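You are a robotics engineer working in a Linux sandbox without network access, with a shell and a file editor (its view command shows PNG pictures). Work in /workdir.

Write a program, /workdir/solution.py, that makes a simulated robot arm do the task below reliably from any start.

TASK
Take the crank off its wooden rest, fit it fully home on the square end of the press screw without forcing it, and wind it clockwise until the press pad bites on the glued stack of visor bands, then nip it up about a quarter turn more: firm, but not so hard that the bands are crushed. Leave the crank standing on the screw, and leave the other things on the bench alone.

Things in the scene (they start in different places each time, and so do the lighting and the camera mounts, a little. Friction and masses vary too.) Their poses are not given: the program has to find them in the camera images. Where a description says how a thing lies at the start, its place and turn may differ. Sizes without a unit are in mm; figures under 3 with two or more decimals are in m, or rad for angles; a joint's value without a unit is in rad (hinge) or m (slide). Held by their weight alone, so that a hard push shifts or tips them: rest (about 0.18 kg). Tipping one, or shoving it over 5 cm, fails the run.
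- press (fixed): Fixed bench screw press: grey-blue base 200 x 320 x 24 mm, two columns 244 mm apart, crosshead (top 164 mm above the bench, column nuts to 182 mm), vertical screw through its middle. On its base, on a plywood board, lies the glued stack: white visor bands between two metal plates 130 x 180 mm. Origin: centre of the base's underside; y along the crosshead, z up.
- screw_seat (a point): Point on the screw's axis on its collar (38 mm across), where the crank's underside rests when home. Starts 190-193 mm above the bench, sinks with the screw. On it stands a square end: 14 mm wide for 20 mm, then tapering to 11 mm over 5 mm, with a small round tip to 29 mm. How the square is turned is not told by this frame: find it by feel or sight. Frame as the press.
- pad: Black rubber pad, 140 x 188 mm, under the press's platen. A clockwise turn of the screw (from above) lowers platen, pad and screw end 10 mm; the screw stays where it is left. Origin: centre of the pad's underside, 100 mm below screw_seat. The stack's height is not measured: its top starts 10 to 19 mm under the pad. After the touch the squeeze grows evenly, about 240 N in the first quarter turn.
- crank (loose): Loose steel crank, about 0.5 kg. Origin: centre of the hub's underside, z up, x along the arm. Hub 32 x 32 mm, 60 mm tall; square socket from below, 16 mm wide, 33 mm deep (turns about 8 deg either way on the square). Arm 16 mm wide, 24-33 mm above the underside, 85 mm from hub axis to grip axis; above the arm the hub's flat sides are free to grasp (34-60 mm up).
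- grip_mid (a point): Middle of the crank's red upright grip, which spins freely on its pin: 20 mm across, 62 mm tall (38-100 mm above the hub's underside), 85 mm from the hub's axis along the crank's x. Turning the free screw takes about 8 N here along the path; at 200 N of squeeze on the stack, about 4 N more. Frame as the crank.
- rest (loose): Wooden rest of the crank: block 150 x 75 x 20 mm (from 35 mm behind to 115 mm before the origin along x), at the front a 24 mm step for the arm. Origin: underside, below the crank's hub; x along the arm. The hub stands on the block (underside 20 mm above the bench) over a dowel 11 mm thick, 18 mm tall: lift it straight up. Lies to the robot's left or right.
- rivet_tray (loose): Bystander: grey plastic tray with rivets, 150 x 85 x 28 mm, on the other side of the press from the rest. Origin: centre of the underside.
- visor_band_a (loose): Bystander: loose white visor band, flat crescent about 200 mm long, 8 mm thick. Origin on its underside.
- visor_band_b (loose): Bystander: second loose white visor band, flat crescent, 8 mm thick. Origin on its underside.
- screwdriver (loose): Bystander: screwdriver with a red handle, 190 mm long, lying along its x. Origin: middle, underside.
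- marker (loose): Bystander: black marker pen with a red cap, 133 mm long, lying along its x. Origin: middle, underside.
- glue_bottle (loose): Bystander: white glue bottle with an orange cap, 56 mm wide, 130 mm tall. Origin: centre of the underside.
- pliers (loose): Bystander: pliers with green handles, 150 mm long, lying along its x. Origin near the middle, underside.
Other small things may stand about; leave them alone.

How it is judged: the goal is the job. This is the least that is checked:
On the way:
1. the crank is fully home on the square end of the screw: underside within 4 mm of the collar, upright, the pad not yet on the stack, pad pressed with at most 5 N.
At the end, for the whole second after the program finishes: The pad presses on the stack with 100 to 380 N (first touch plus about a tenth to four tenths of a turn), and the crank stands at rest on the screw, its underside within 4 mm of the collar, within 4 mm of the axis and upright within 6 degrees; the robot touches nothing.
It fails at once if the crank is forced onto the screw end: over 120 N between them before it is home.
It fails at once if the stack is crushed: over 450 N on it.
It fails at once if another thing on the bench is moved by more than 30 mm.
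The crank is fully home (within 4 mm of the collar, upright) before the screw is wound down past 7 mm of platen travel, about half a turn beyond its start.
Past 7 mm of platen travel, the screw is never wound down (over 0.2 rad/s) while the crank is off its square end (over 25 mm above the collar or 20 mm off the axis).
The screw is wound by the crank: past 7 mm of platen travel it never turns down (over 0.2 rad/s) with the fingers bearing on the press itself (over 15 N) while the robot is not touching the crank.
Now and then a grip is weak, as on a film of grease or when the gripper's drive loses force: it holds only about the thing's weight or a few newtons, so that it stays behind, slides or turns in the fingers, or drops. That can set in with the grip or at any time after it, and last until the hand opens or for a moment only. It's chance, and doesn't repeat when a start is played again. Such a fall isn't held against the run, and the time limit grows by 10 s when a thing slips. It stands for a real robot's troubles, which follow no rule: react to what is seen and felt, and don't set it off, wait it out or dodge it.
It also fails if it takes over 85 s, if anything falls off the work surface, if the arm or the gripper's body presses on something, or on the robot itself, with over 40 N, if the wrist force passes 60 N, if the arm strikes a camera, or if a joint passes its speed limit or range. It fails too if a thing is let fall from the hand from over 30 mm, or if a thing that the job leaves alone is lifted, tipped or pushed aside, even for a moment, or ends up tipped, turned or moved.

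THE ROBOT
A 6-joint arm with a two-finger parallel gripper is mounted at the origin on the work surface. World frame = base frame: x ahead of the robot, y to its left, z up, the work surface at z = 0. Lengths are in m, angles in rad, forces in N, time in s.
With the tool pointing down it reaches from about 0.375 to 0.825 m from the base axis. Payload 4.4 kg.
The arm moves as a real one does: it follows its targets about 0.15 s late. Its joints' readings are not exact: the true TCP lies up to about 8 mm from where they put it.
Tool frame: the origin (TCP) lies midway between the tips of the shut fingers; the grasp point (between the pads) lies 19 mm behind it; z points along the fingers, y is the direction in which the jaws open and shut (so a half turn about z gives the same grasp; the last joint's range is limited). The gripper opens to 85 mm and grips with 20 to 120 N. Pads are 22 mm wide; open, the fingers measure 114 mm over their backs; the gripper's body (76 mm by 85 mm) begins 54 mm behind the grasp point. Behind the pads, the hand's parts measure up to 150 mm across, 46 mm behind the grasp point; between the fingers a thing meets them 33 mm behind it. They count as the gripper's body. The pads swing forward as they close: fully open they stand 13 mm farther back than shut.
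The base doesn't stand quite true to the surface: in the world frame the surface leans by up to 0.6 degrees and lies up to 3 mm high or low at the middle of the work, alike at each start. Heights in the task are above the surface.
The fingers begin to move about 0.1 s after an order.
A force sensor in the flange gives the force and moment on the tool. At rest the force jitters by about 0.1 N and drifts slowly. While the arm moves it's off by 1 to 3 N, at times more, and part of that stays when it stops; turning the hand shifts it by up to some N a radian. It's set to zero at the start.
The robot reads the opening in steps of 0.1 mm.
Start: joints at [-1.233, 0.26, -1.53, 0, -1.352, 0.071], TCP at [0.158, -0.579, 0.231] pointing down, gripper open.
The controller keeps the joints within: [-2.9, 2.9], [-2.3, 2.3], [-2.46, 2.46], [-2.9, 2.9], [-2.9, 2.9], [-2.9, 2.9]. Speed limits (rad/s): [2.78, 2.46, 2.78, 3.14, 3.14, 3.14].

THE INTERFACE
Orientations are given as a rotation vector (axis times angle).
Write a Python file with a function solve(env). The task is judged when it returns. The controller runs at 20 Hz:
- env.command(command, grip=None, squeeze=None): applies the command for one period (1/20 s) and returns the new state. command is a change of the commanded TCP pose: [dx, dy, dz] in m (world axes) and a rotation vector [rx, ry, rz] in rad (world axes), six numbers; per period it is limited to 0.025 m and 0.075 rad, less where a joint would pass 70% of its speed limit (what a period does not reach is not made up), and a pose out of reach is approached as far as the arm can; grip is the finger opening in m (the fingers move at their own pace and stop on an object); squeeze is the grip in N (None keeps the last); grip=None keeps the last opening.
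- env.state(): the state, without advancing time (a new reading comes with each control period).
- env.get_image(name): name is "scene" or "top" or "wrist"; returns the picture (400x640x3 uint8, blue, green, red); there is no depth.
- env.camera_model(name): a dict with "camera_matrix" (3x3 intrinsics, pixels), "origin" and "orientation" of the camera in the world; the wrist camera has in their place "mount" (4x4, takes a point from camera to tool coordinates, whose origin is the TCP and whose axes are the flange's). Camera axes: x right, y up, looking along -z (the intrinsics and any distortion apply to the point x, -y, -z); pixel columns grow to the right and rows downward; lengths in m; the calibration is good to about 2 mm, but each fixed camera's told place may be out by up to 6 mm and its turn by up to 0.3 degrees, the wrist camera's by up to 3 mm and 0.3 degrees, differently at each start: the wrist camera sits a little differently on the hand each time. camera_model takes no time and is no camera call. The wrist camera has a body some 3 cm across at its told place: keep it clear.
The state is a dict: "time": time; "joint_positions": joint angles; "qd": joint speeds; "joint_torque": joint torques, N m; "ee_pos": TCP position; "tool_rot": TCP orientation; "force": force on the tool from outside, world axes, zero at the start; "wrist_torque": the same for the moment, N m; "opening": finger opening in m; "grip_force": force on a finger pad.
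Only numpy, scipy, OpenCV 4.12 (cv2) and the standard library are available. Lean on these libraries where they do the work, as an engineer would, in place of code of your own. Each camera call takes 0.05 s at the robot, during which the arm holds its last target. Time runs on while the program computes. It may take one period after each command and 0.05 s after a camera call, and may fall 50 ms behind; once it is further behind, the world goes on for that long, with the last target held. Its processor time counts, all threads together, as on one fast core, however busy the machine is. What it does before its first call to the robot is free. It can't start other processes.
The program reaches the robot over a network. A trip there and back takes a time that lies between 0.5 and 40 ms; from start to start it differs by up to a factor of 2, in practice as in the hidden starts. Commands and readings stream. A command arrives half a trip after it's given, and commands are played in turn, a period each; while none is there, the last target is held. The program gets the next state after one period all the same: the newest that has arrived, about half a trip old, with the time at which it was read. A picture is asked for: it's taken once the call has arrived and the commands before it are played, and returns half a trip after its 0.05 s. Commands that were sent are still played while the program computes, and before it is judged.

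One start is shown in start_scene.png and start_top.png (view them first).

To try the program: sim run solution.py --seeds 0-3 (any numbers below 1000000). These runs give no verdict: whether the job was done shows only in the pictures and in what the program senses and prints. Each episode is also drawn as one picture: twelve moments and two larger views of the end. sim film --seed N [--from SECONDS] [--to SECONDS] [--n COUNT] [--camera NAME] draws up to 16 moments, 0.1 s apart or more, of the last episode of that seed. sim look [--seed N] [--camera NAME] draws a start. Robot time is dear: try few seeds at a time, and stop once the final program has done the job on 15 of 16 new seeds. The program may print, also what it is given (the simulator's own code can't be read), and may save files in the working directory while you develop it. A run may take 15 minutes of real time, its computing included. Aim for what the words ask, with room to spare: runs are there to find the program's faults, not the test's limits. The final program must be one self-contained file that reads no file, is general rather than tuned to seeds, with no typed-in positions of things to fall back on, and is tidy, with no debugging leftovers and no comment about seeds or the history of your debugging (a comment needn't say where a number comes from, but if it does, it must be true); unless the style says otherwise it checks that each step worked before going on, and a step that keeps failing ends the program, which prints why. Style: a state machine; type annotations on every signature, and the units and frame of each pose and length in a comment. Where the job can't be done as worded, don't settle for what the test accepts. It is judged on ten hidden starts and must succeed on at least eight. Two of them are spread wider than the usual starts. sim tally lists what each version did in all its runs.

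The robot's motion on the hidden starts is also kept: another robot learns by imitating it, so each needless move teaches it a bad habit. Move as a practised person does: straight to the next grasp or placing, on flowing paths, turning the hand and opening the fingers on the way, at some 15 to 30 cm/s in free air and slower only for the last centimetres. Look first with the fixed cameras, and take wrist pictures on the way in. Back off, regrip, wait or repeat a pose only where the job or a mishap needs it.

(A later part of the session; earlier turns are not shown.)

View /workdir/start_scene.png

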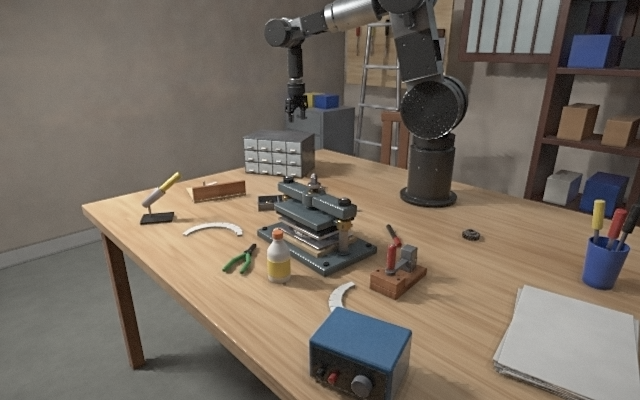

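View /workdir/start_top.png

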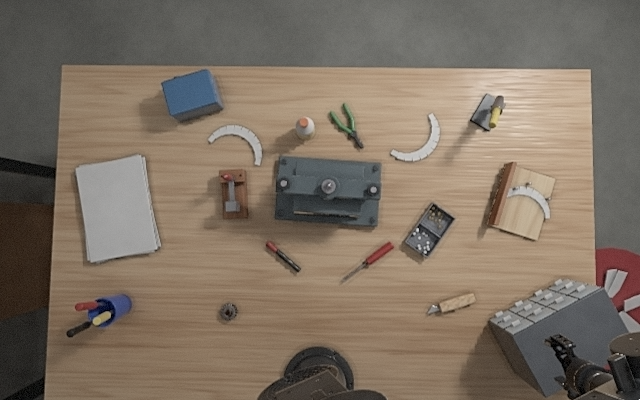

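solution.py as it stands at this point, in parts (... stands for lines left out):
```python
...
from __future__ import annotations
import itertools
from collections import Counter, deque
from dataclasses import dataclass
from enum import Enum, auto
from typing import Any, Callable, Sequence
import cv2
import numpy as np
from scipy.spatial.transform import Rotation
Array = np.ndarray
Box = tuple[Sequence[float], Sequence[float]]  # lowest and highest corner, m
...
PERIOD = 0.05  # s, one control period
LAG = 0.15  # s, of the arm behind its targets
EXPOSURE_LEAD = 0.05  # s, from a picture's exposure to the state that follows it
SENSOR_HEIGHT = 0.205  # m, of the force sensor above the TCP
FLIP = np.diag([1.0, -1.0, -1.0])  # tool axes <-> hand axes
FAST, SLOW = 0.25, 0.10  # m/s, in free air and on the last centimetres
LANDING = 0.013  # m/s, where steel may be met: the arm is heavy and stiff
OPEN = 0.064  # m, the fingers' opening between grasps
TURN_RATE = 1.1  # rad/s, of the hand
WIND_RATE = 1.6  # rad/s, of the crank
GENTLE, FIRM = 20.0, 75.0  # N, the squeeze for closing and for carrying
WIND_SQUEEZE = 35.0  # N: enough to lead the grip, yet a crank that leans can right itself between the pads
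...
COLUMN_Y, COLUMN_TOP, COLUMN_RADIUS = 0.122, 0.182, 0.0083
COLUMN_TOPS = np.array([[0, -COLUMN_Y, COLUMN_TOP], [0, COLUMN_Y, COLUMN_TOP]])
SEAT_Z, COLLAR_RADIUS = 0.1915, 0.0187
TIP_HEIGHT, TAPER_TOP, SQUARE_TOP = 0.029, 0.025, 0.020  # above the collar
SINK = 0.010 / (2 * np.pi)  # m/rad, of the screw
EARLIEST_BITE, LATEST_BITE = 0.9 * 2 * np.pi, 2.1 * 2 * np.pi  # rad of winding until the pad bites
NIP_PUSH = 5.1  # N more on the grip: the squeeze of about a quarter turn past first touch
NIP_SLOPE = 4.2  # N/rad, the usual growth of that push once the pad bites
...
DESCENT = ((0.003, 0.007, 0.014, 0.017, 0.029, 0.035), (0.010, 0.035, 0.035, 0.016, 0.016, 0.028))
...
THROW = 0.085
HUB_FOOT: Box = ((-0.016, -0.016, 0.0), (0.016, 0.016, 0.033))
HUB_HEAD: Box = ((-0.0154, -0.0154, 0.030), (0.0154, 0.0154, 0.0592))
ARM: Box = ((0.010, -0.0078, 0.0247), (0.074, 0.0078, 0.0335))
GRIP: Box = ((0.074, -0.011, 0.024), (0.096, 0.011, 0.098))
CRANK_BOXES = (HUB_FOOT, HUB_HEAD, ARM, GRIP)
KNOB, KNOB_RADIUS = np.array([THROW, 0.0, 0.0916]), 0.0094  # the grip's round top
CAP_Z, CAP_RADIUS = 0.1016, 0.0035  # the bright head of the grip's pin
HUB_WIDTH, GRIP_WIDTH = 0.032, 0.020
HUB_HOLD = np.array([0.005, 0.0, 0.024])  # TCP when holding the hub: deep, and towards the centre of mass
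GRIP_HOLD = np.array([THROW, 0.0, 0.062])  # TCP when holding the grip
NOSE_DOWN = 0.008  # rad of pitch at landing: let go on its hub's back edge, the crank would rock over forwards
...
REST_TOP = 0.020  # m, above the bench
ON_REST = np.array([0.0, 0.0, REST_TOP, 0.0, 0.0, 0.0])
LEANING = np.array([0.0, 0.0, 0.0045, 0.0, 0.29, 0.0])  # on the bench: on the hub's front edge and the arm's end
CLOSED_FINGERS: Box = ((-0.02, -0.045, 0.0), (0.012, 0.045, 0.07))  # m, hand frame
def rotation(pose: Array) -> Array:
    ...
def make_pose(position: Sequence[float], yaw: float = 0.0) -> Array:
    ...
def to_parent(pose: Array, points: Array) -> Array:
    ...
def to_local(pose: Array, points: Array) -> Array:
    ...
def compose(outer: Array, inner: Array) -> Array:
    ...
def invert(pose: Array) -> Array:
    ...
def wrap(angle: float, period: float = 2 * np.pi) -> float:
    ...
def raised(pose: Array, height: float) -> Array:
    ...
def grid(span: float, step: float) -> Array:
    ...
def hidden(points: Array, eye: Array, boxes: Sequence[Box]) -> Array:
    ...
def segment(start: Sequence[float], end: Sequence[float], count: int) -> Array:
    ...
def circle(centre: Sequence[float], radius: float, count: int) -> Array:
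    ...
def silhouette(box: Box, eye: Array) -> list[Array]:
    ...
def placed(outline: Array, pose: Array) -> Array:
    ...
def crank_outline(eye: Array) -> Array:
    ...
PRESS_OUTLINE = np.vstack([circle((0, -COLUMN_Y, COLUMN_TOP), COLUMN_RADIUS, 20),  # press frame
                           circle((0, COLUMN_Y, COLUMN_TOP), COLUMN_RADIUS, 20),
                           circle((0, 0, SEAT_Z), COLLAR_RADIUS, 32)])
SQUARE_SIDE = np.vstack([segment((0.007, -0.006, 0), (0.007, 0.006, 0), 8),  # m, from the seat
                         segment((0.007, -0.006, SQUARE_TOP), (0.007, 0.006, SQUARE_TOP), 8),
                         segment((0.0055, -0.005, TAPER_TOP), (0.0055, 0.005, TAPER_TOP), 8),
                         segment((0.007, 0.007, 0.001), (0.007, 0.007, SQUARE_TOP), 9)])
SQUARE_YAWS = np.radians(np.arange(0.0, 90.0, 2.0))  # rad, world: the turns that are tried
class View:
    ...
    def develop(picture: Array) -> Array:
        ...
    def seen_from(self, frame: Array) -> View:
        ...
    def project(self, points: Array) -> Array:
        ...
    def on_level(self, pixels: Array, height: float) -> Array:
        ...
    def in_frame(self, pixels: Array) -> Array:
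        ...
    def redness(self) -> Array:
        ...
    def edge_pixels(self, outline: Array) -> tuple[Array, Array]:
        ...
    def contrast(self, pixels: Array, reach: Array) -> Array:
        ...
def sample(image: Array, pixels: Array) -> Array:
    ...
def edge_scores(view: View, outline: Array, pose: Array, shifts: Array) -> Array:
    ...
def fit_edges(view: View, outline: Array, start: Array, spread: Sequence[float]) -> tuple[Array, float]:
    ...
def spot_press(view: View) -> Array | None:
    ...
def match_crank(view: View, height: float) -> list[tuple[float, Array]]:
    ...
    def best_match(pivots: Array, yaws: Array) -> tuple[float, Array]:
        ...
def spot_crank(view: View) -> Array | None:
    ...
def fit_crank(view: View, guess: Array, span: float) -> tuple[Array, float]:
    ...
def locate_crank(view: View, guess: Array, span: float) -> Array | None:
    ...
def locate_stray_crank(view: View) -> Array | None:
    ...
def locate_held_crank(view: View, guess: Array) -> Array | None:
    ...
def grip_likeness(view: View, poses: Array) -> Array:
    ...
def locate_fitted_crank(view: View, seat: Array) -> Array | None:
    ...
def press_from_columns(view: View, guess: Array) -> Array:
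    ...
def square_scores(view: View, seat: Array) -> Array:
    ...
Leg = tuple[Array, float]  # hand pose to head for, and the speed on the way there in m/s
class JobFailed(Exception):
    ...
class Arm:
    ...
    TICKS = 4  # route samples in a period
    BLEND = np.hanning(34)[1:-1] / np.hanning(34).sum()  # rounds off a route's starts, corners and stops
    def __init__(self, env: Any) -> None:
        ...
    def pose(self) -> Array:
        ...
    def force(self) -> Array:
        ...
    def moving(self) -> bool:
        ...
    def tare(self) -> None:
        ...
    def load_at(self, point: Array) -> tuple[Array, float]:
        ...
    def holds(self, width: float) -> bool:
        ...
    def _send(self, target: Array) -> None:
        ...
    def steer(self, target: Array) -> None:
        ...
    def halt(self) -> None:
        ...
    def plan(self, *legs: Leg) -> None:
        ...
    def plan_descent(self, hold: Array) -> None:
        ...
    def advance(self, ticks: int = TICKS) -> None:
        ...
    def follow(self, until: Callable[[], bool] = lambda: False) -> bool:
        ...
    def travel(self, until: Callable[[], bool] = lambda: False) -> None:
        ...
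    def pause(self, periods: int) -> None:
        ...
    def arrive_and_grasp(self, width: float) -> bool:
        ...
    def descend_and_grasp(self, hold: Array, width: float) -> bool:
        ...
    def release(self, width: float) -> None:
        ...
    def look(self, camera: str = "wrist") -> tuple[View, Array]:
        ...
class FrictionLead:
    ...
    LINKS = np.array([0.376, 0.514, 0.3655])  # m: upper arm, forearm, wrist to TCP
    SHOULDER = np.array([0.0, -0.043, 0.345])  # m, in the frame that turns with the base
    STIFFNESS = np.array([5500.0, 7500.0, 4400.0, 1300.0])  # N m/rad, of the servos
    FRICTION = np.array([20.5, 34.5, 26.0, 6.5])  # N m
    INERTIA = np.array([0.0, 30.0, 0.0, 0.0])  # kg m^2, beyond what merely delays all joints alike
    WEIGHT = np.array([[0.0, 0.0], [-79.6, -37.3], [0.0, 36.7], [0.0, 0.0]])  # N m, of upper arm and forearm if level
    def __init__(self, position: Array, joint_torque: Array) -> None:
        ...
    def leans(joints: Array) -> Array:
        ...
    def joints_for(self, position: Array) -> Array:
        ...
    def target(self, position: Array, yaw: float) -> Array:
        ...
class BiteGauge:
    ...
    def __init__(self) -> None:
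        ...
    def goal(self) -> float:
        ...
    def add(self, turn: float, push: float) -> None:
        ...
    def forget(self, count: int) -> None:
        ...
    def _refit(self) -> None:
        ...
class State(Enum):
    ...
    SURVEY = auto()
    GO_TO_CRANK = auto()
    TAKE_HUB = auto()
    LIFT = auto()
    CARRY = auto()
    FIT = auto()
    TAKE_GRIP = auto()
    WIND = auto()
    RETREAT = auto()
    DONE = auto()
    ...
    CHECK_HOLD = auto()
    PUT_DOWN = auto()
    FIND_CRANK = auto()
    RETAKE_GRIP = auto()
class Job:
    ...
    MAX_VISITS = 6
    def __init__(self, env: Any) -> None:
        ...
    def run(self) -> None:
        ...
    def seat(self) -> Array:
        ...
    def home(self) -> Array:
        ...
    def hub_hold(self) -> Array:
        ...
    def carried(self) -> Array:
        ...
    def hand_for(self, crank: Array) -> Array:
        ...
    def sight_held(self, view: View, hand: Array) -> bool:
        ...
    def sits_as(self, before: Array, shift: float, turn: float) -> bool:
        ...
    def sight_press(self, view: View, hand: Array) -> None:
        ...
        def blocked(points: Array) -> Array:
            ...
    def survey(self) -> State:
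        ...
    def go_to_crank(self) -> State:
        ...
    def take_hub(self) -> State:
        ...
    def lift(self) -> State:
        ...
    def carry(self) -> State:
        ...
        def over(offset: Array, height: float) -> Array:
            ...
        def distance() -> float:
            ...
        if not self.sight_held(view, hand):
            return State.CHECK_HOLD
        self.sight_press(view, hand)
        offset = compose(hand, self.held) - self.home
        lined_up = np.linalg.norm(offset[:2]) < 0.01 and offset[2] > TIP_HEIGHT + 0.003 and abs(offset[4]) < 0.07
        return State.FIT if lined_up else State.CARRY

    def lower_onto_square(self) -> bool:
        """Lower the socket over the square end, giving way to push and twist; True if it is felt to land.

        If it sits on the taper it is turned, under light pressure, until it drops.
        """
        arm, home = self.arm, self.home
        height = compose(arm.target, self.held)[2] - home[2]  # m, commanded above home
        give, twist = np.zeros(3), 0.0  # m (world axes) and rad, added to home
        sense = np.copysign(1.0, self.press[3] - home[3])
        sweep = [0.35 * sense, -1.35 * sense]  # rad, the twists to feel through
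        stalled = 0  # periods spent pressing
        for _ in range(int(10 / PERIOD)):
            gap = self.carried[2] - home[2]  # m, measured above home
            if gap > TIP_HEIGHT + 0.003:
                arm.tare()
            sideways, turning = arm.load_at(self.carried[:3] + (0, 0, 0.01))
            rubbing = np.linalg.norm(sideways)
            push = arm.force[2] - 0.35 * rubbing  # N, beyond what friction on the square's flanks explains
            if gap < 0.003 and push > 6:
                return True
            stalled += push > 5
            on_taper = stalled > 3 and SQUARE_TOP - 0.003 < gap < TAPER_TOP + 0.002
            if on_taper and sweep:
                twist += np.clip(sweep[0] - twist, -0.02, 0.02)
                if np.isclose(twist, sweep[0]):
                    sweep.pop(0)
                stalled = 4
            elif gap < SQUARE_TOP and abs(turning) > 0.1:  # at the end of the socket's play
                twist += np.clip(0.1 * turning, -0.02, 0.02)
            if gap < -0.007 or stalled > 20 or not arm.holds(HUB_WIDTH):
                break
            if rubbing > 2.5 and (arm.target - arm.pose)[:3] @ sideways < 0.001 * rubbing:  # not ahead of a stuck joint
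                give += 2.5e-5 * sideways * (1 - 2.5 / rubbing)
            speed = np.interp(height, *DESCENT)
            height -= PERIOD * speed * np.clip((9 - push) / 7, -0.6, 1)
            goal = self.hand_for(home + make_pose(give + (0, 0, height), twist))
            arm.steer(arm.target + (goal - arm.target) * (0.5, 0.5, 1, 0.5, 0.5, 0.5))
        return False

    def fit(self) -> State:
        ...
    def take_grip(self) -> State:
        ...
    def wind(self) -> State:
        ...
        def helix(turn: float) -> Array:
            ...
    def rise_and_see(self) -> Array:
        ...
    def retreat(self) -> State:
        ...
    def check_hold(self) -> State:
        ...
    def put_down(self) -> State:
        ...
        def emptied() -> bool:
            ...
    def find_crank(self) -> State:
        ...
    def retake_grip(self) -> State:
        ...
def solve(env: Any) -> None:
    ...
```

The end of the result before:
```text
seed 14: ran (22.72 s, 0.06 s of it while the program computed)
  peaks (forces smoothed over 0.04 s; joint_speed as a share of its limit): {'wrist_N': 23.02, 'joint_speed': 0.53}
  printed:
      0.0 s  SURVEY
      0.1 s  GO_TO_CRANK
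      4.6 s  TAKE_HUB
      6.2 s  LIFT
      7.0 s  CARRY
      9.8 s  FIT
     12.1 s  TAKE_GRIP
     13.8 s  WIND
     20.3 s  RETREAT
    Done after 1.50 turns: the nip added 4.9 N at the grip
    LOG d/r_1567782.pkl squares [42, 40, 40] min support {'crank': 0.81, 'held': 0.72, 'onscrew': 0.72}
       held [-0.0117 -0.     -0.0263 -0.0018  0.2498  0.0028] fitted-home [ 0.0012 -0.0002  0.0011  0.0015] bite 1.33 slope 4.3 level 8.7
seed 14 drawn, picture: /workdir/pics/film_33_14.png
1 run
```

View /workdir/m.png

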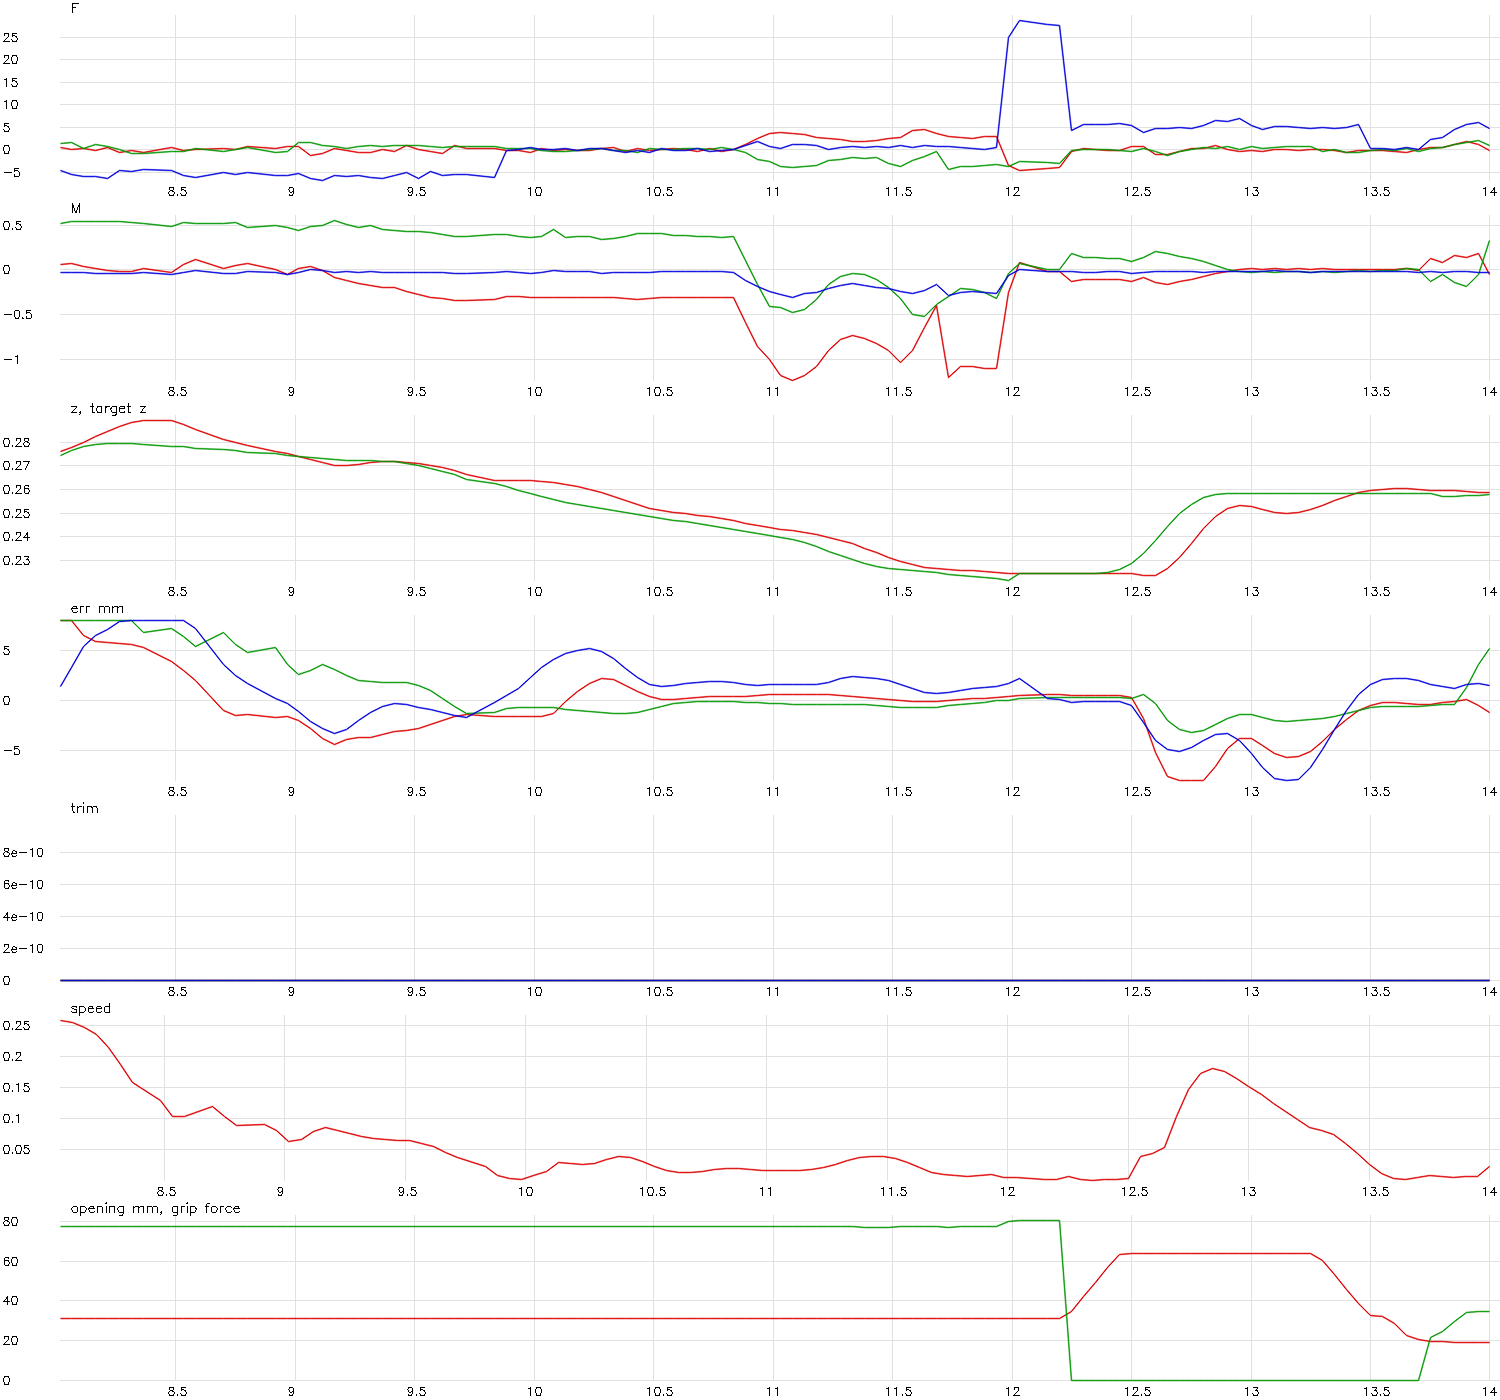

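```bash
cd /workdir && python3 - <<'E'
import ast,re
s=open('solution.py').read();t=ast.parse(s)
for i,l in enumerate(s.split('\n'),1):
    if len(l)>120: print(i,len(l),l)
names=set()
for n in ast.walk(t):
    if isinstance(n,(ast.FunctionDef,ast.ClassDef)):
        names.add(n.name)
        if isinstance(n,ast.FunctionDef):
            if n.returns is None or any(a.annotation is None and a.arg!='self' for a in n.args.args): print('annot',n.name)
            if not ast.get_docstring(n): print('nodoc',n.name)
    if isinstance(n,ast.Name) and isinstance(n.ctx,ast.Store): names.add(n.id)
    if isinstance(n,ast.Attribute) and isinstance(n.ctx,ast.Store): names.add(n.attr)
    if isinstance(n,ast.alias): names.add(n.asname or n.name)
print([n for n in names if len(re.findall(r'\b'+re.escape(n)+r'\b',s))<2])
E
sed -n 1,72p solution.py; grep -n "def lower_onto_square" solution.py; sed -n '/def lower_onto_square/,/def rise_and_see/p' solution.py
```

```text
298 122         poses = [make_pose(bench[peak] * (1, 1, 0), yaws[turn[peak]] + extra) for extra in np.radians(np.arange(-10, 11))]
948 123                 arm.plan((self.hand_for(raised(self.home, 0.048)), SLOW), (self.hand_for(raised(self.home, 0.038)), 0.028))
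1063 123             too_high = min(0.002, offset[2] + SINK * self.wound)  # m; left alone it would draw the crank up off the collar
nodoc __init__
nodoc __init__
nodoc __init__
['go_to_crank', 'annotations', 'find_crank', 'put_down', 'take_grip', 'retake_grip', 'survey', 'check_hold', 'retreat', 'take_hub']
"""Fit a loose crank on a bench press's screw and wind the press up firm.

Conventions: lengths in m, angles in rad, forces in N, times in s. A "pose" is the vector
(x, y, z, yaw, pitch, roll), Euler ZYX, in the world frame unless its comment says otherwise.
The "hand frame" is the tool frame turned half a turn about its x: origin at the TCP, x towards
the wrist camera, y across the jaws, z up when the fingers point down.
"""
from __future__ import annotations

import itertools
from collections import Counter, deque
from dataclasses import dataclass
from enum import Enum, auto
from typing import Any, Callable, Sequence

import cv2
import numpy as np
from scipy.spatial.transform import Rotation

Array = np.ndarray
Box = tuple[Sequence[float], Sequence[float]]  # lowest and highest corner, m

cv2.setNumThreads(1)

# Robot.
PERIOD = 0.05  # s, one control period
LAG = 0.15  # s, of the arm behind its targets
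EXPOSURE_LEAD = 0.05  # s, from a picture's exposure to the state that follows it
SENSOR_HEIGHT = 0.205  # m, of the force sensor above the TCP
FLIP = np.diag([1.0, -1.0, -1.0])  # tool axes <-> hand axes
FAST, SLOW = 0.25, 0.10  # m/s, in free air and on the last centimetres
LANDING = 0.013  # m/s, where steel may be met: the arm is heavy and stiff
OPEN = 0.064  # m, the fingers' opening between grasps
TURN_RATE = 1.1  # rad/s, of the hand
WIND_RATE = 1.6  # rad/s, of the crank
GENTLE, FIRM = 20.0, 75.0  # N, the squeeze for closing and for carrying
WIND_SQUEEZE = 35.0  # N: enough to lead the grip, yet a crank that leans can right itself between the pads

# Press: m, in the press frame.
COLUMN_Y, COLUMN_TOP, COLUMN_RADIUS = 0.122, 0.182, 0.0083
COLUMN_TOPS = np.array([[0, -COLUMN_Y, COLUMN_TOP], [0, COLUMN_Y, COLUMN_TOP]])
SEAT_Z, COLLAR_RADIUS = 0.1915, 0.0187
TIP_HEIGHT, TAPER_TOP, SQUARE_TOP = 0.029, 0.025, 0.020  # above the collar
SINK = 0.010 / (2 * np.pi)  # m/rad, of the screw
EARLIEST_BITE, LATEST_BITE = 0.9 * 2 * np.pi, 2.1 * 2 * np.pi  # rad of winding until the pad bites
NIP_PUSH = 5.1  # N more on the grip: the squeeze of about a quarter turn past first touch
NIP_SLOPE = 4.2  # N/rad, the usual growth of that push once the pad bites

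# Speeds (m/s) at heights (m) above the collar: slow where the tip, the taper or the collar may be met.
DESCENT = ((0.003, 0.007, 0.014, 0.017, 0.029, 0.035), (0.010, 0.035, 0.035, 0.016, 0.016, 0.028))

# Crank: m, in the crank frame. The boxes are its outline as seen, a little inside the bevels.
THROW = 0.085
HUB_FOOT: Box = ((-0.016, -0.016, 0.0), (0.016, 0.016, 0.033))
HUB_HEAD: Box = ((-0.0154, -0.0154, 0.030), (0.0154, 0.0154, 0.0592))
ARM: Box = ((0.010, -0.0078, 0.0247), (0.074, 0.0078, 0.0335))
GRIP: Box = ((0.074, -0.011, 0.024), (0.096, 0.011, 0.098))
CRANK_BOXES = (HUB_FOOT, HUB_HEAD, ARM, GRIP)
KNOB, KNOB_RADIUS = np.array([THROW, 0.0, 0.0916]), 0.0094  # the grip's round top
CAP_Z, CAP_RADIUS = 0.1016, 0.0035  # the bright head of the grip's pin
HUB_WIDTH, GRIP_WIDTH = 0.032, 0.020
HUB_HOLD = np.array([0.005, 0.0, 0.024])  # TCP when holding the hub: deep, and towards the centre of mass
GRIP_HOLD = np.array([THROW, 0.0, 0.062])  # TCP when holding the grip
NOSE_DOWN = 0.008  # rad of pitch at landing: let go on its hub's back edge, the crank would rock over forwards

# The ways the crank comes to stand, as poses over the world's origin.
REST_TOP = 0.020  # m, above the bench
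ON_REST = np.array([0.0, 0.0, REST_TOP, 0.0, 0.0, 0.0])
LEANING = np.array([0.0, 0.0, 0.0045, 0.0, 0.29, 0.0])  # on the bench: on the hub's front edge and the arm's end

CLOSED_FINGERS: Box = ((-0.02, -0.045, 0.0), (0.012, 0.045, 0.07))  # m, hand frame

964:    def lower_onto_square(self) -> bool:
    def lower_onto_square(self) -> bool:
        """Lower the socket over the square end, giving way to push and twist; True if it is felt to land.

        If it sits on the taper it is turned, under light pressure, until it drops.
        """
        arm, home = self.arm, self.home
        height = compose(arm.target, self.held)[2] - home[2]  # m, commanded above home
        give, twist = np.zeros(3), 0.0  # m (world axes) and rad, added to home
        sense = np.copysign(1.0, self.press[3] - home[3])
        sweep = [0.35 * sense, -1.35 * sense]  # rad, the twists to feel through
        stalled = 0  # periods spent pressing
        for _ in range(int(10 / PERIOD)):
            gap = self.carried[2] - home[2]  # m, measured above home
            if gap > TIP_HEIGHT + 0.003:
                arm.tare()
            sideways, turning = arm.load_at(self.carried[:3] + (0, 0, 0.01))
            rubbing = np.linalg.norm(sideways)
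            push = arm.force[2] - 0.35 * rubbing  # N, beyond what friction on the square's flanks explains
            if gap < 0.003 and push > 6:
                return True
            stalled += push > 5
            on_taper = stalled > 3 and SQUARE_TOP - 0.003 < gap < TAPER_TOP + 0.002
            if on_taper and sweep:
                twist += np.clip(sweep[0] - twist, -0.02, 0.02)
                if np.isclose(twist, sweep[0]):
                    sweep.pop(0)
                stalled = 4
            elif gap < SQUARE_TOP and abs(turning) > 0.1:  # at the end of the socket's play
                twist += np.clip(0.1 * turning, -0.02, 0.02)
            if gap < -0.007 or stalled > 20 or not arm.holds(HUB_WIDTH):
                break
            if rubbing > 2.5 and (arm.target - arm.pose)[:3] @ sideways < 0.001 * rubbing:  # not ahead of a stuck joint
                give += 2.5e-5 * sideways * (1 - 2.5 / rubbing)
            speed = np.interp(height, *DESCENT)
            height -= PERIOD * speed * np.clip((9 - push) / 7, -0.6, 1)
            goal = self.hand_for(home + make_pose(give + (0, 0, height), twist))
            arm.steer(arm.target + (goal - arm.target) * (0.5, 0.5, 1, 0.5, 0.5, 0.5))
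        return False

    def fit(self) -> State:
        """Put the crank home and confirm that by a picture; else lift it clear for another try."""
        arm = self.arm
        landed = self.lower_onto_square()
        arm.halt()
        view, hand = arm.look()
        if not self.sight_held(view, hand) and not landed:
            return State.CHECK_HOLD if locate_fitted_crank(view, self.seat) is None else State.FIND_CRANK
        crank = self.carried
        if crank[2] - self.seat[2] < 0.004 and np.linalg.norm(crank[:2] - self.seat[:2]) < 0.006:
            # The jaws centre the hub, so any sideways offset that the camera shows is the camera's own.
            self.fitted = make_pose(to_parent(arm.pose, self.held[:3] * (1, 0, 1)), crank[3])
            return State.TAKE_GRIP
        if crank[2] - self.seat[2] < SQUARE_TOP - 0.003:  # wedged part way on: let go, and it slides home
            return State.FIND_CRANK
        arm.plan((raised(arm.target, self.seat[2] + 0.048 - crank[2]), 0.06))
        arm.travel()
        return State.CARRY

    # Winding.

    def take_grip(self) -> State:
        """Let go of the hub, slide the open fingers up and along the arm, and close on the grip."""
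        arm = self.arm
        arm.release(HUB_WIDTH)
        arm.plan(*[(compose(self.fitted, make_pose(GRIP_HOLD * (share, 0, 1))), speed)
                   for share, speed in ((0.35, 0.16), (0.85, 0.16), (1.0, 0.06))])
        return State.WIND if arm.arrive_and_grasp(GRIP_WIDTH) else State.RETAKE_GRIP

    def wind(self) -> State:
        """Lead the grip clockwise round the screw, yielding across its path, until the stack is nipped."""
        arm, gauge = self.arm, self.gauge
        start, yaw = self.wound, arm.target[3]
        centre = np.r_[self.fitted[:2], arm.pose[2] + SINK * start]  # m, world: of the TCP's helix at no turn

        def helix(turn: float) -> Array:
            """The TCP (m, world) at a turn (rad)."""
            return to_parent(make_pose(centre, self.fitted[3] - turn), (THROW, 0, -SINK * turn))

        ordered, rate = start, 0.0  # rad and rad/s, of the commanded winding
        lead = FrictionLead(helix(start), arm.state["joint_torque"])
        give = arm.target[:3] - helix(start)  # m, world axes: the correction built up so far
        axes = rotation(make_pose(centre, self.fitted[3] - start))  # outward, backward and up at the grip
        radial = 0.0  # N, on the hand away from the screw
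        slack = 0  # periods for which the grip has not resisted
        while self.wound < LATEST_BITE + NIP_PUSH / NIP_SLOPE and gauge.rise < 1.3 * NIP_PUSH:
            remaining = gauge.goal - self.wound
            if remaining < 0.04 and gauge.rise > 0.7 * NIP_PUSH:
                break
            braking = np.sqrt(3.2 * max(0.0, remaining - 1.2 * LAG * rate))
            rate += np.clip(np.clip(braking, 0.2, WIND_RATE) - rate, -0.16, 0.16)
            ordered += rate * PERIOD
            arm.squeeze = min(WIND_SQUEEZE, arm.squeeze + 5)
            widening = 3e-4 * rate + 4e-5 * radial  # m; the servos' smoothing shrinks the circle
            arm.steer(lead.target(helix(ordered), yaw) + make_pose(give + widening * axes[:, 0]))

            offset = arm.pose[:3] - centre
            self.wound += wrap(self.fitted[3] - np.arctan2(offset[1], offset[0]) - self.wound)
            axes = rotation(make_pose(centre, self.fitted[3] - self.wound))
            radial, push, lift = arm.force @ axes
            too_high = min(0.002, offset[2] + SINK * self.wound)  # m; left alone it would draw the crank up off the collar
            give += axes @ (1.5e-5 * radial, 0, 1.5e-5 * lift - 0.09 * too_high)

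            driving = self.wound > start + 0.4  # the socket's play is taken up
            slack = slack + 1 if driving and push < 4.5 else 0
            if slack > 3 or not arm.holds(GRIP_WIDTH) or np.linalg.norm(arm.force) > 34 or ordered - self.wound > 0.8:
                gauge.forget(4)
                return State.RETAKE_GRIP
            if driving and not slack and abs(radial) < 25:
                gauge.add(self.wound, push)
        return State.RETREAT

    def rise_and_see(self) -> Array:
```

```bash
cd /workdir && python3 - <<'E'
s=open('solution.py').read()
s=s.replace('''        poses = [make_pose(bench[peak] * (1, 1, 0), yaws[turn[peak]] + extra) for extra in np.radians(np.arange(-10, 11))]
''','''        poses = [make_pose(bench[peak] * (1, 1, 0), yaw) for yaw in yaws[turn[peak]] + np.radians(np.arange(-10, 11))]
''')
s=s.replace('''                arm.plan((self.hand_for(raised(self.home, 0.048)), SLOW), (self.hand_for(raised(self.home, 0.038)), 0.028))
''','''                hover = self.hand_for(raised(self.home, 0.048))
                arm.plan((hover, SLOW), (raised(hover, -0.01), 0.028))
''')
s=s.replace('''  # m; left alone it would draw the crank up off the collar''','''  # m; this would draw the crank off the collar''')
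s=s.replace('0.9 * 2 * np.pi, 2.1 * 2 * np.pi  # rad of winding until the pad bites','0.9 * 2 * np.pi, 2.3 * 2 * np.pi  # rad of winding between which the bite is sought')
s=s.replace('''            if rubbing > 2.5 and (arm.target - arm.pose)[:3] @ sideways < 0.001 * rubbing:  # not ahead of a stuck joint
''','''            if rubbing > 2.5 and (arm.target - arm.pose)[:3] @ sideways < 0.001 * rubbing:  # the hand is keeping up
''')
s=s.replace('''            sideways, turning = arm.load_at(self.carried[:3] + (0, 0, 0.01))
            rubbing = np.linalg.norm(sideways)
''','''            sideways, turning = arm.load_at(self.carried[:3] + (0, 0, 0.01))  # N (world) and N m, in the socket
            rubbing = np.linalg.norm(sideways)  # N
''')
s=s.replace('''"""Put the crank home and confirm that by a picture; else lift it clear for another try."""''','''"""Put the crank home and confirm that by a picture; else free it for another try."""''')
open('solution.py','w').write(s)
E
awk 'length>120' solution.py; sim run solution.py --seeds 20-23
```

```text
seed 20: ran (24.55 s, 0.07 s of it while the program computed)
  peaks (forces smoothed over 0.04 s; joint_speed as a share of its limit): {'wrist_N': 20.11, 'joint_speed': 0.32}
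  printed:
      0.0 s  SURVEY
      0.1 s  GO_TO_CRANK
      4.6 s  TAKE_HUB
      6.2 s  LIFT
      6.9 s  CARRY
      9.9 s  FIT
     12.2 s  TAKE_GRIP
     13.9 s  WIND
     22.1 s  RETREAT
    Done after 1.86 turns: the nip added 4.6 N at the grip
seed 21: ran (24.82 s, 0.1 s of it while the program computed)
  peaks (forces smoothed over 0.04 s; joint_speed as a share of its limit): {'wrist_N': 24.67, 'joint_speed': 0.41}
  printed:
      0.0 s  SURVEY
      0.1 s  GO_TO_CRANK
      4.7 s  TAKE_HUB
      6.2 s  LIFT
      7.0 s  CARRY
     10.2 s  FIT
     12.6 s  TAKE_GRIP
     14.3 s  WIND
     22.4 s  RETREAT
    Done after 1.87 turns: the nip added 4.8 N at the grip
seed 22: ran (20.32 s, 0.11 s of it while the program computed)
  peaks (forces smoothed over 0.04 s; joint_speed as a share of its limit): {'wrist_N': 25.14, 'joint_speed': 0.41}
  printed:
      0.0 s  SURVEY
      0.1 s  GO_TO_CRANK
      2.1 s  TAKE_HUB
      3.7 s  LIFT
      4.4 s  CARRY
      7.3 s  FIT
      9.7 s  TAKE_GRIP
     11.4 s  WIND
     17.9 s  RETREAT
    Done after 1.47 turns: the nip added 5.0 N at the grip
seed 23: ran (24.54 s, 0.12 s of it while the program computed)
  peaks (forces smoothed over 0.04 s; joint_speed as a share of its limit): {'wrist_N': 33.13, 'joint_speed': 0.42}
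  printed:
      0.0 s  SURVEY
      0.1 s  GO_TO_CRANK
      4.9 s  TAKE_HUB
      6.4 s  LIFT
      7.2 s  CARRY
     10.2 s  FIT
     12.6 s  TAKE_GRIP
     14.2 s  WIND
     22.1 s  RETREAT
    Done after 1.79 turns: the nip added 5.0 N at the grip
seed 20 drawn, picture: /workdir/pics/film_37_20.png
seed 21 drawn, picture: /workdir/pics/film_37_21.png
seed 22 drawn, picture: /workdir/pics/film_37_22.png
seed 23 drawn, picture: /workdir/pics/film_37_23.png
4 run
```

```bash
cd /workdir && cat > ends.py <<'E'
import sys,glob,cv2,numpy as np,os
c=[]
for s in sys.argv[1:]:
    f=max(glob.glob(f'pics/film_*_{s}.png'),key=os.path.getmtime);c.append(cv2.putText(cv2.imread(f)[675:].copy(),s,(500,30),0,1,(0,255,255),2))
cv2.imwrite('m.png',np.vstack(c))
E
python3 ends.py 20 21 22 23; sim tally | tail -3
```

View /workdir/m.png

```text
version 22, dev.py: 1 runs, on seeds 14; peak wrist force 45 N, highest fall 0 mm, largest shift of a thing to be left alone 2 mm
version 23, dev.py: 1 runs, on seeds 14; peak wrist force 23 N, highest fall 0 mm, largest shift of a thing to be left alone 2 mm
version 24, solution.py as it stands: 4 runs, on seeds 20-23; peak wrist force 33 N, highest fall 0 mm, largest shift of a thing to be left alone 1 mm
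```

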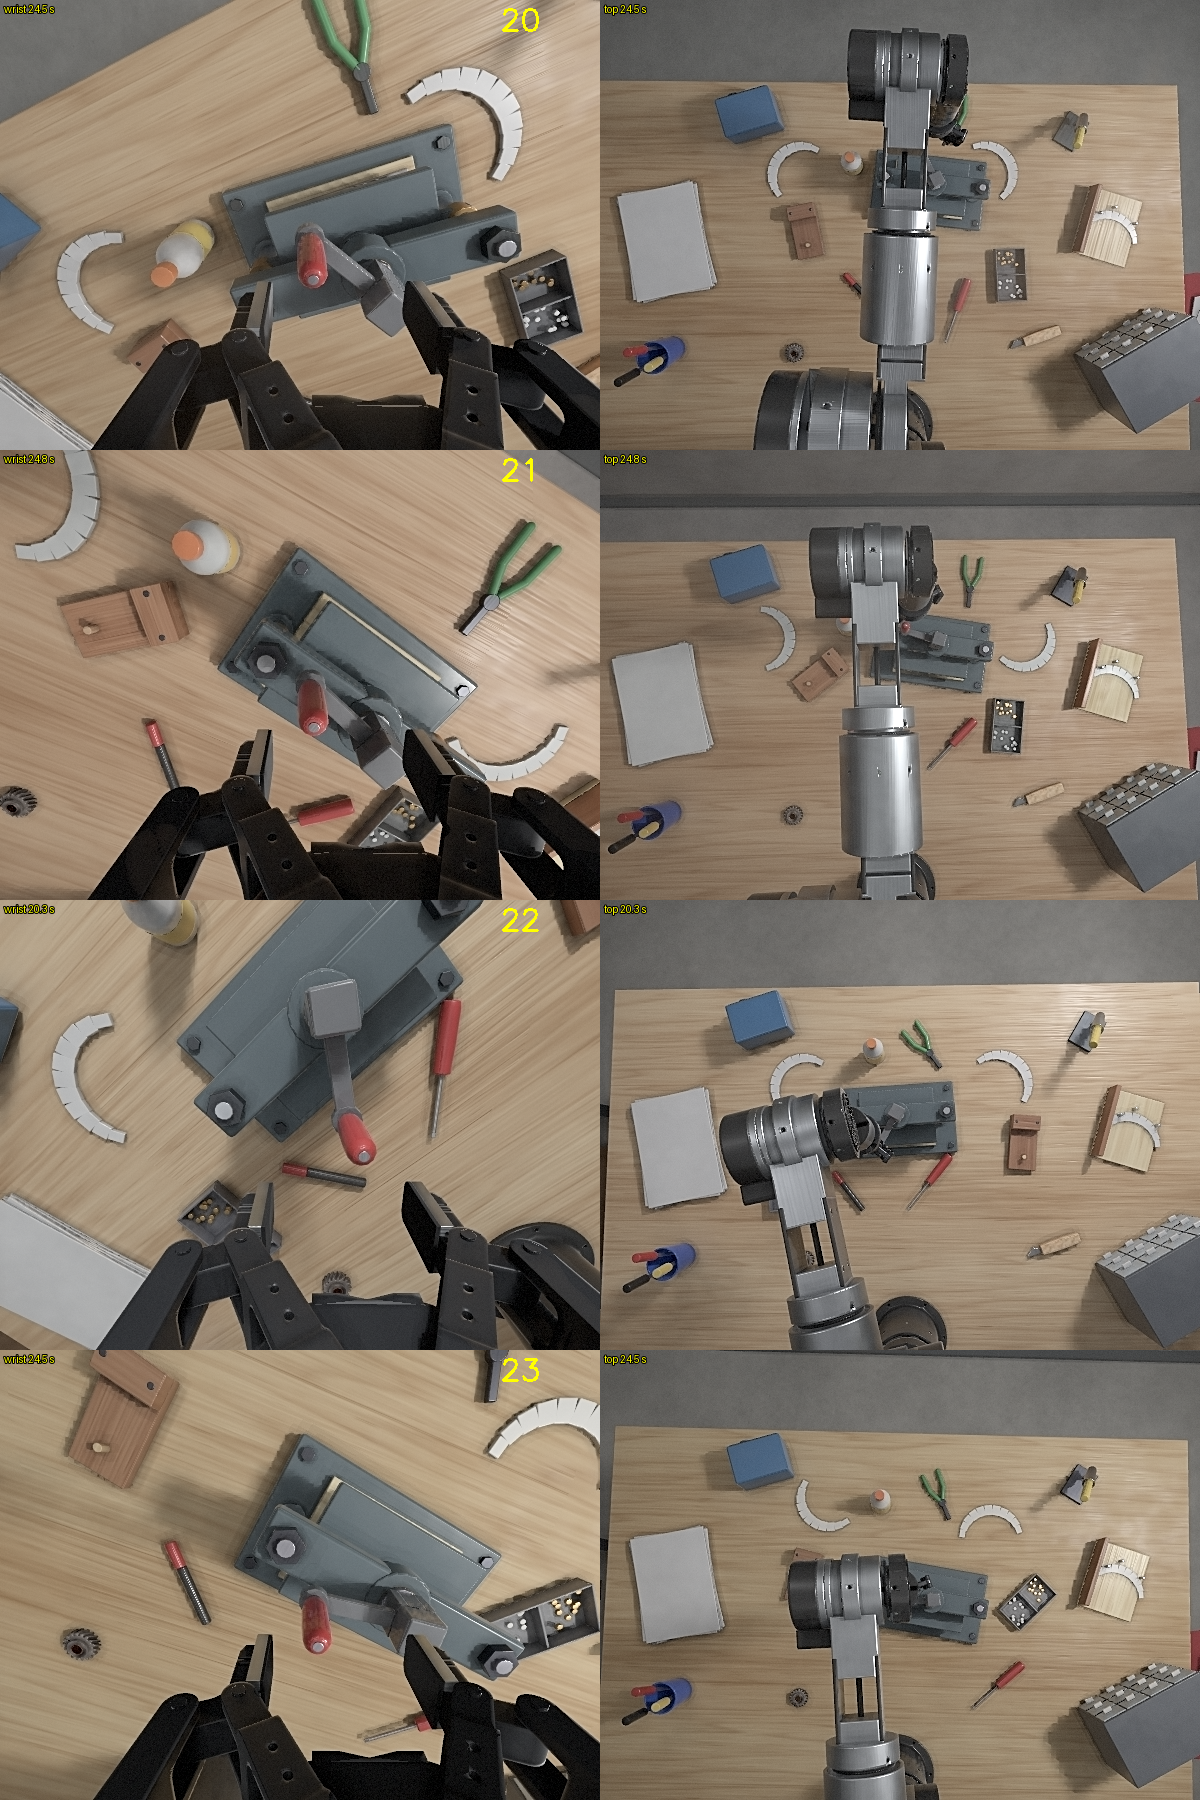

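```bash
cd /workdir && sim run solution.py --seeds 24-29 | grep -v drawn | tr -s ' ' | tr '\n' ' ' | sed 's/seed /\nseed /g'; python3 ends.py 24 25 26 27 28 29; python3 -c "
import cv2,numpy as np
m=cv2.imread('m.png');h=len(m)//2;cv2.imwrite('m.png',cv2.resize(np.hstack([m[:h],m[h:]]),None,fx=.8,fy=.8,interpolation=cv2.INTER_AREA))"; sim tally | tail -1
```

View /workdir/m.png

```text

seed 24: ran (32.76 s, 0.37 s of it while the program computed)  peaks (forces smoothed over 0.04 s; joint_speed as a share of its limit): {'wrist_N': 21.75, 'joint_speed': 0.41}  printed:  0.0 s SURVEY  0.1 s GO_TO_CRANK  4.7 s TAKE_HUB  6.3 s LIFT  7.0 s CHECK_HOLD  7.9 s PUT_DOWN  11.3 s FIND_CRANK  12.3 s TAKE_HUB  13.7 s LIFT  14.5 s CHECK_HOLD  15.0 s CARRY  18.2 s FIT  20.5 s TAKE_GRIP  22.1 s WIND  30.3 s RETREAT  Done after 1.91 turns: the nip added 4.9 N at the grip 
seed 25: ran (23.21 s, 0.1 s of it while the program computed)  peaks (forces smoothed over 0.04 s; joint_speed as a share of its limit): {'wrist_N': 21.02, 'joint_speed': 0.17}  printed:  0.0 s SURVEY  0.1 s GO_TO_CRANK  5.3 s TAKE_HUB  6.8 s LIFT  7.6 s CARRY  10.3 s FIT  12.3 s TAKE_GRIP  14.0 s WIND  20.8 s RETREAT  Done after 1.54 turns: the nip added 5.0 N at the grip 
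seed 26: ran (24.48 s, 0.09 s of it while the program computed)  peaks (forces smoothed over 0.04 s; joint_speed as a share of its limit): {'wrist_N': 20.55, 'joint_speed': 0.26}  printed:  0.0 s SURVEY  0.1 s GO_TO_CRANK  5.0 s TAKE_HUB  6.5 s LIFT  7.3 s CARRY  10.2 s FIT  12.5 s TAKE_GRIP  14.2 s WIND  22.1 s RETREAT  Done after 1.78 turns: the nip added 5.0 N at the grip 
seed 27: ran (25.46 s, 0.1 s of it while the program computed)  peaks (forces smoothed over 0.04 s; joint_speed as a share of its limit): {'wrist_N': 22.22, 'joint_speed': 0.2}  printed:  0.0 s SURVEY  0.1 s GO_TO_CRANK  5.6 s TAKE_HUB  7.2 s LIFT  7.9 s CARRY  11.3 s FIT  13.8 s TAKE_GRIP  15.5 s WIND  23.0 s RETREAT  Done after 1.71 turns: the nip added 4.8 N at the grip 
seed 28: ran (22.58 s, 0.05 s of it while the program computed)  peaks (forces smoothed over 0.04 s; joint_speed as a share of its limit): {'wrist_N': 17.74, 'joint_speed': 0.21}  printed:  0.0 s SURVEY  0.1 s GO_TO_CRANK  4.4 s TAKE_HUB  6.0 s LIFT  6.8 s CARRY  9.6 s FIT  11.8 s TAKE_GRIP  13.5 s WIND  20.1 s RETREAT  Done after 1.50 turns: the nip added 4.8 N at the grip 
seed 29: ran (21.1 s, 0.05 s of it while the program computed)  peaks (forces smoothed over 0.04 s; joint_speed as a share of its limit): {'wrist_N': 25.09, 'joint_speed': 0.41}  printed:  0.0 s SURVEY  0.1 s GO_TO_CRANK  2.0 s TAKE_HUB  3.7 s LIFT  4.5 s CARRY  7.3 s FIT  9.8 s TAKE_GRIP  11.5 s WIND  18.7 s RETREAT  Done after 1.63 turns: the nip added 4.9 N at the grip 6 run version 24, solution.py as it stands: 10 runs, on seeds 20-29; peak wrist force 33 N, highest fall 6 mm, largest shift of a thing to be left alone 3 mm
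```

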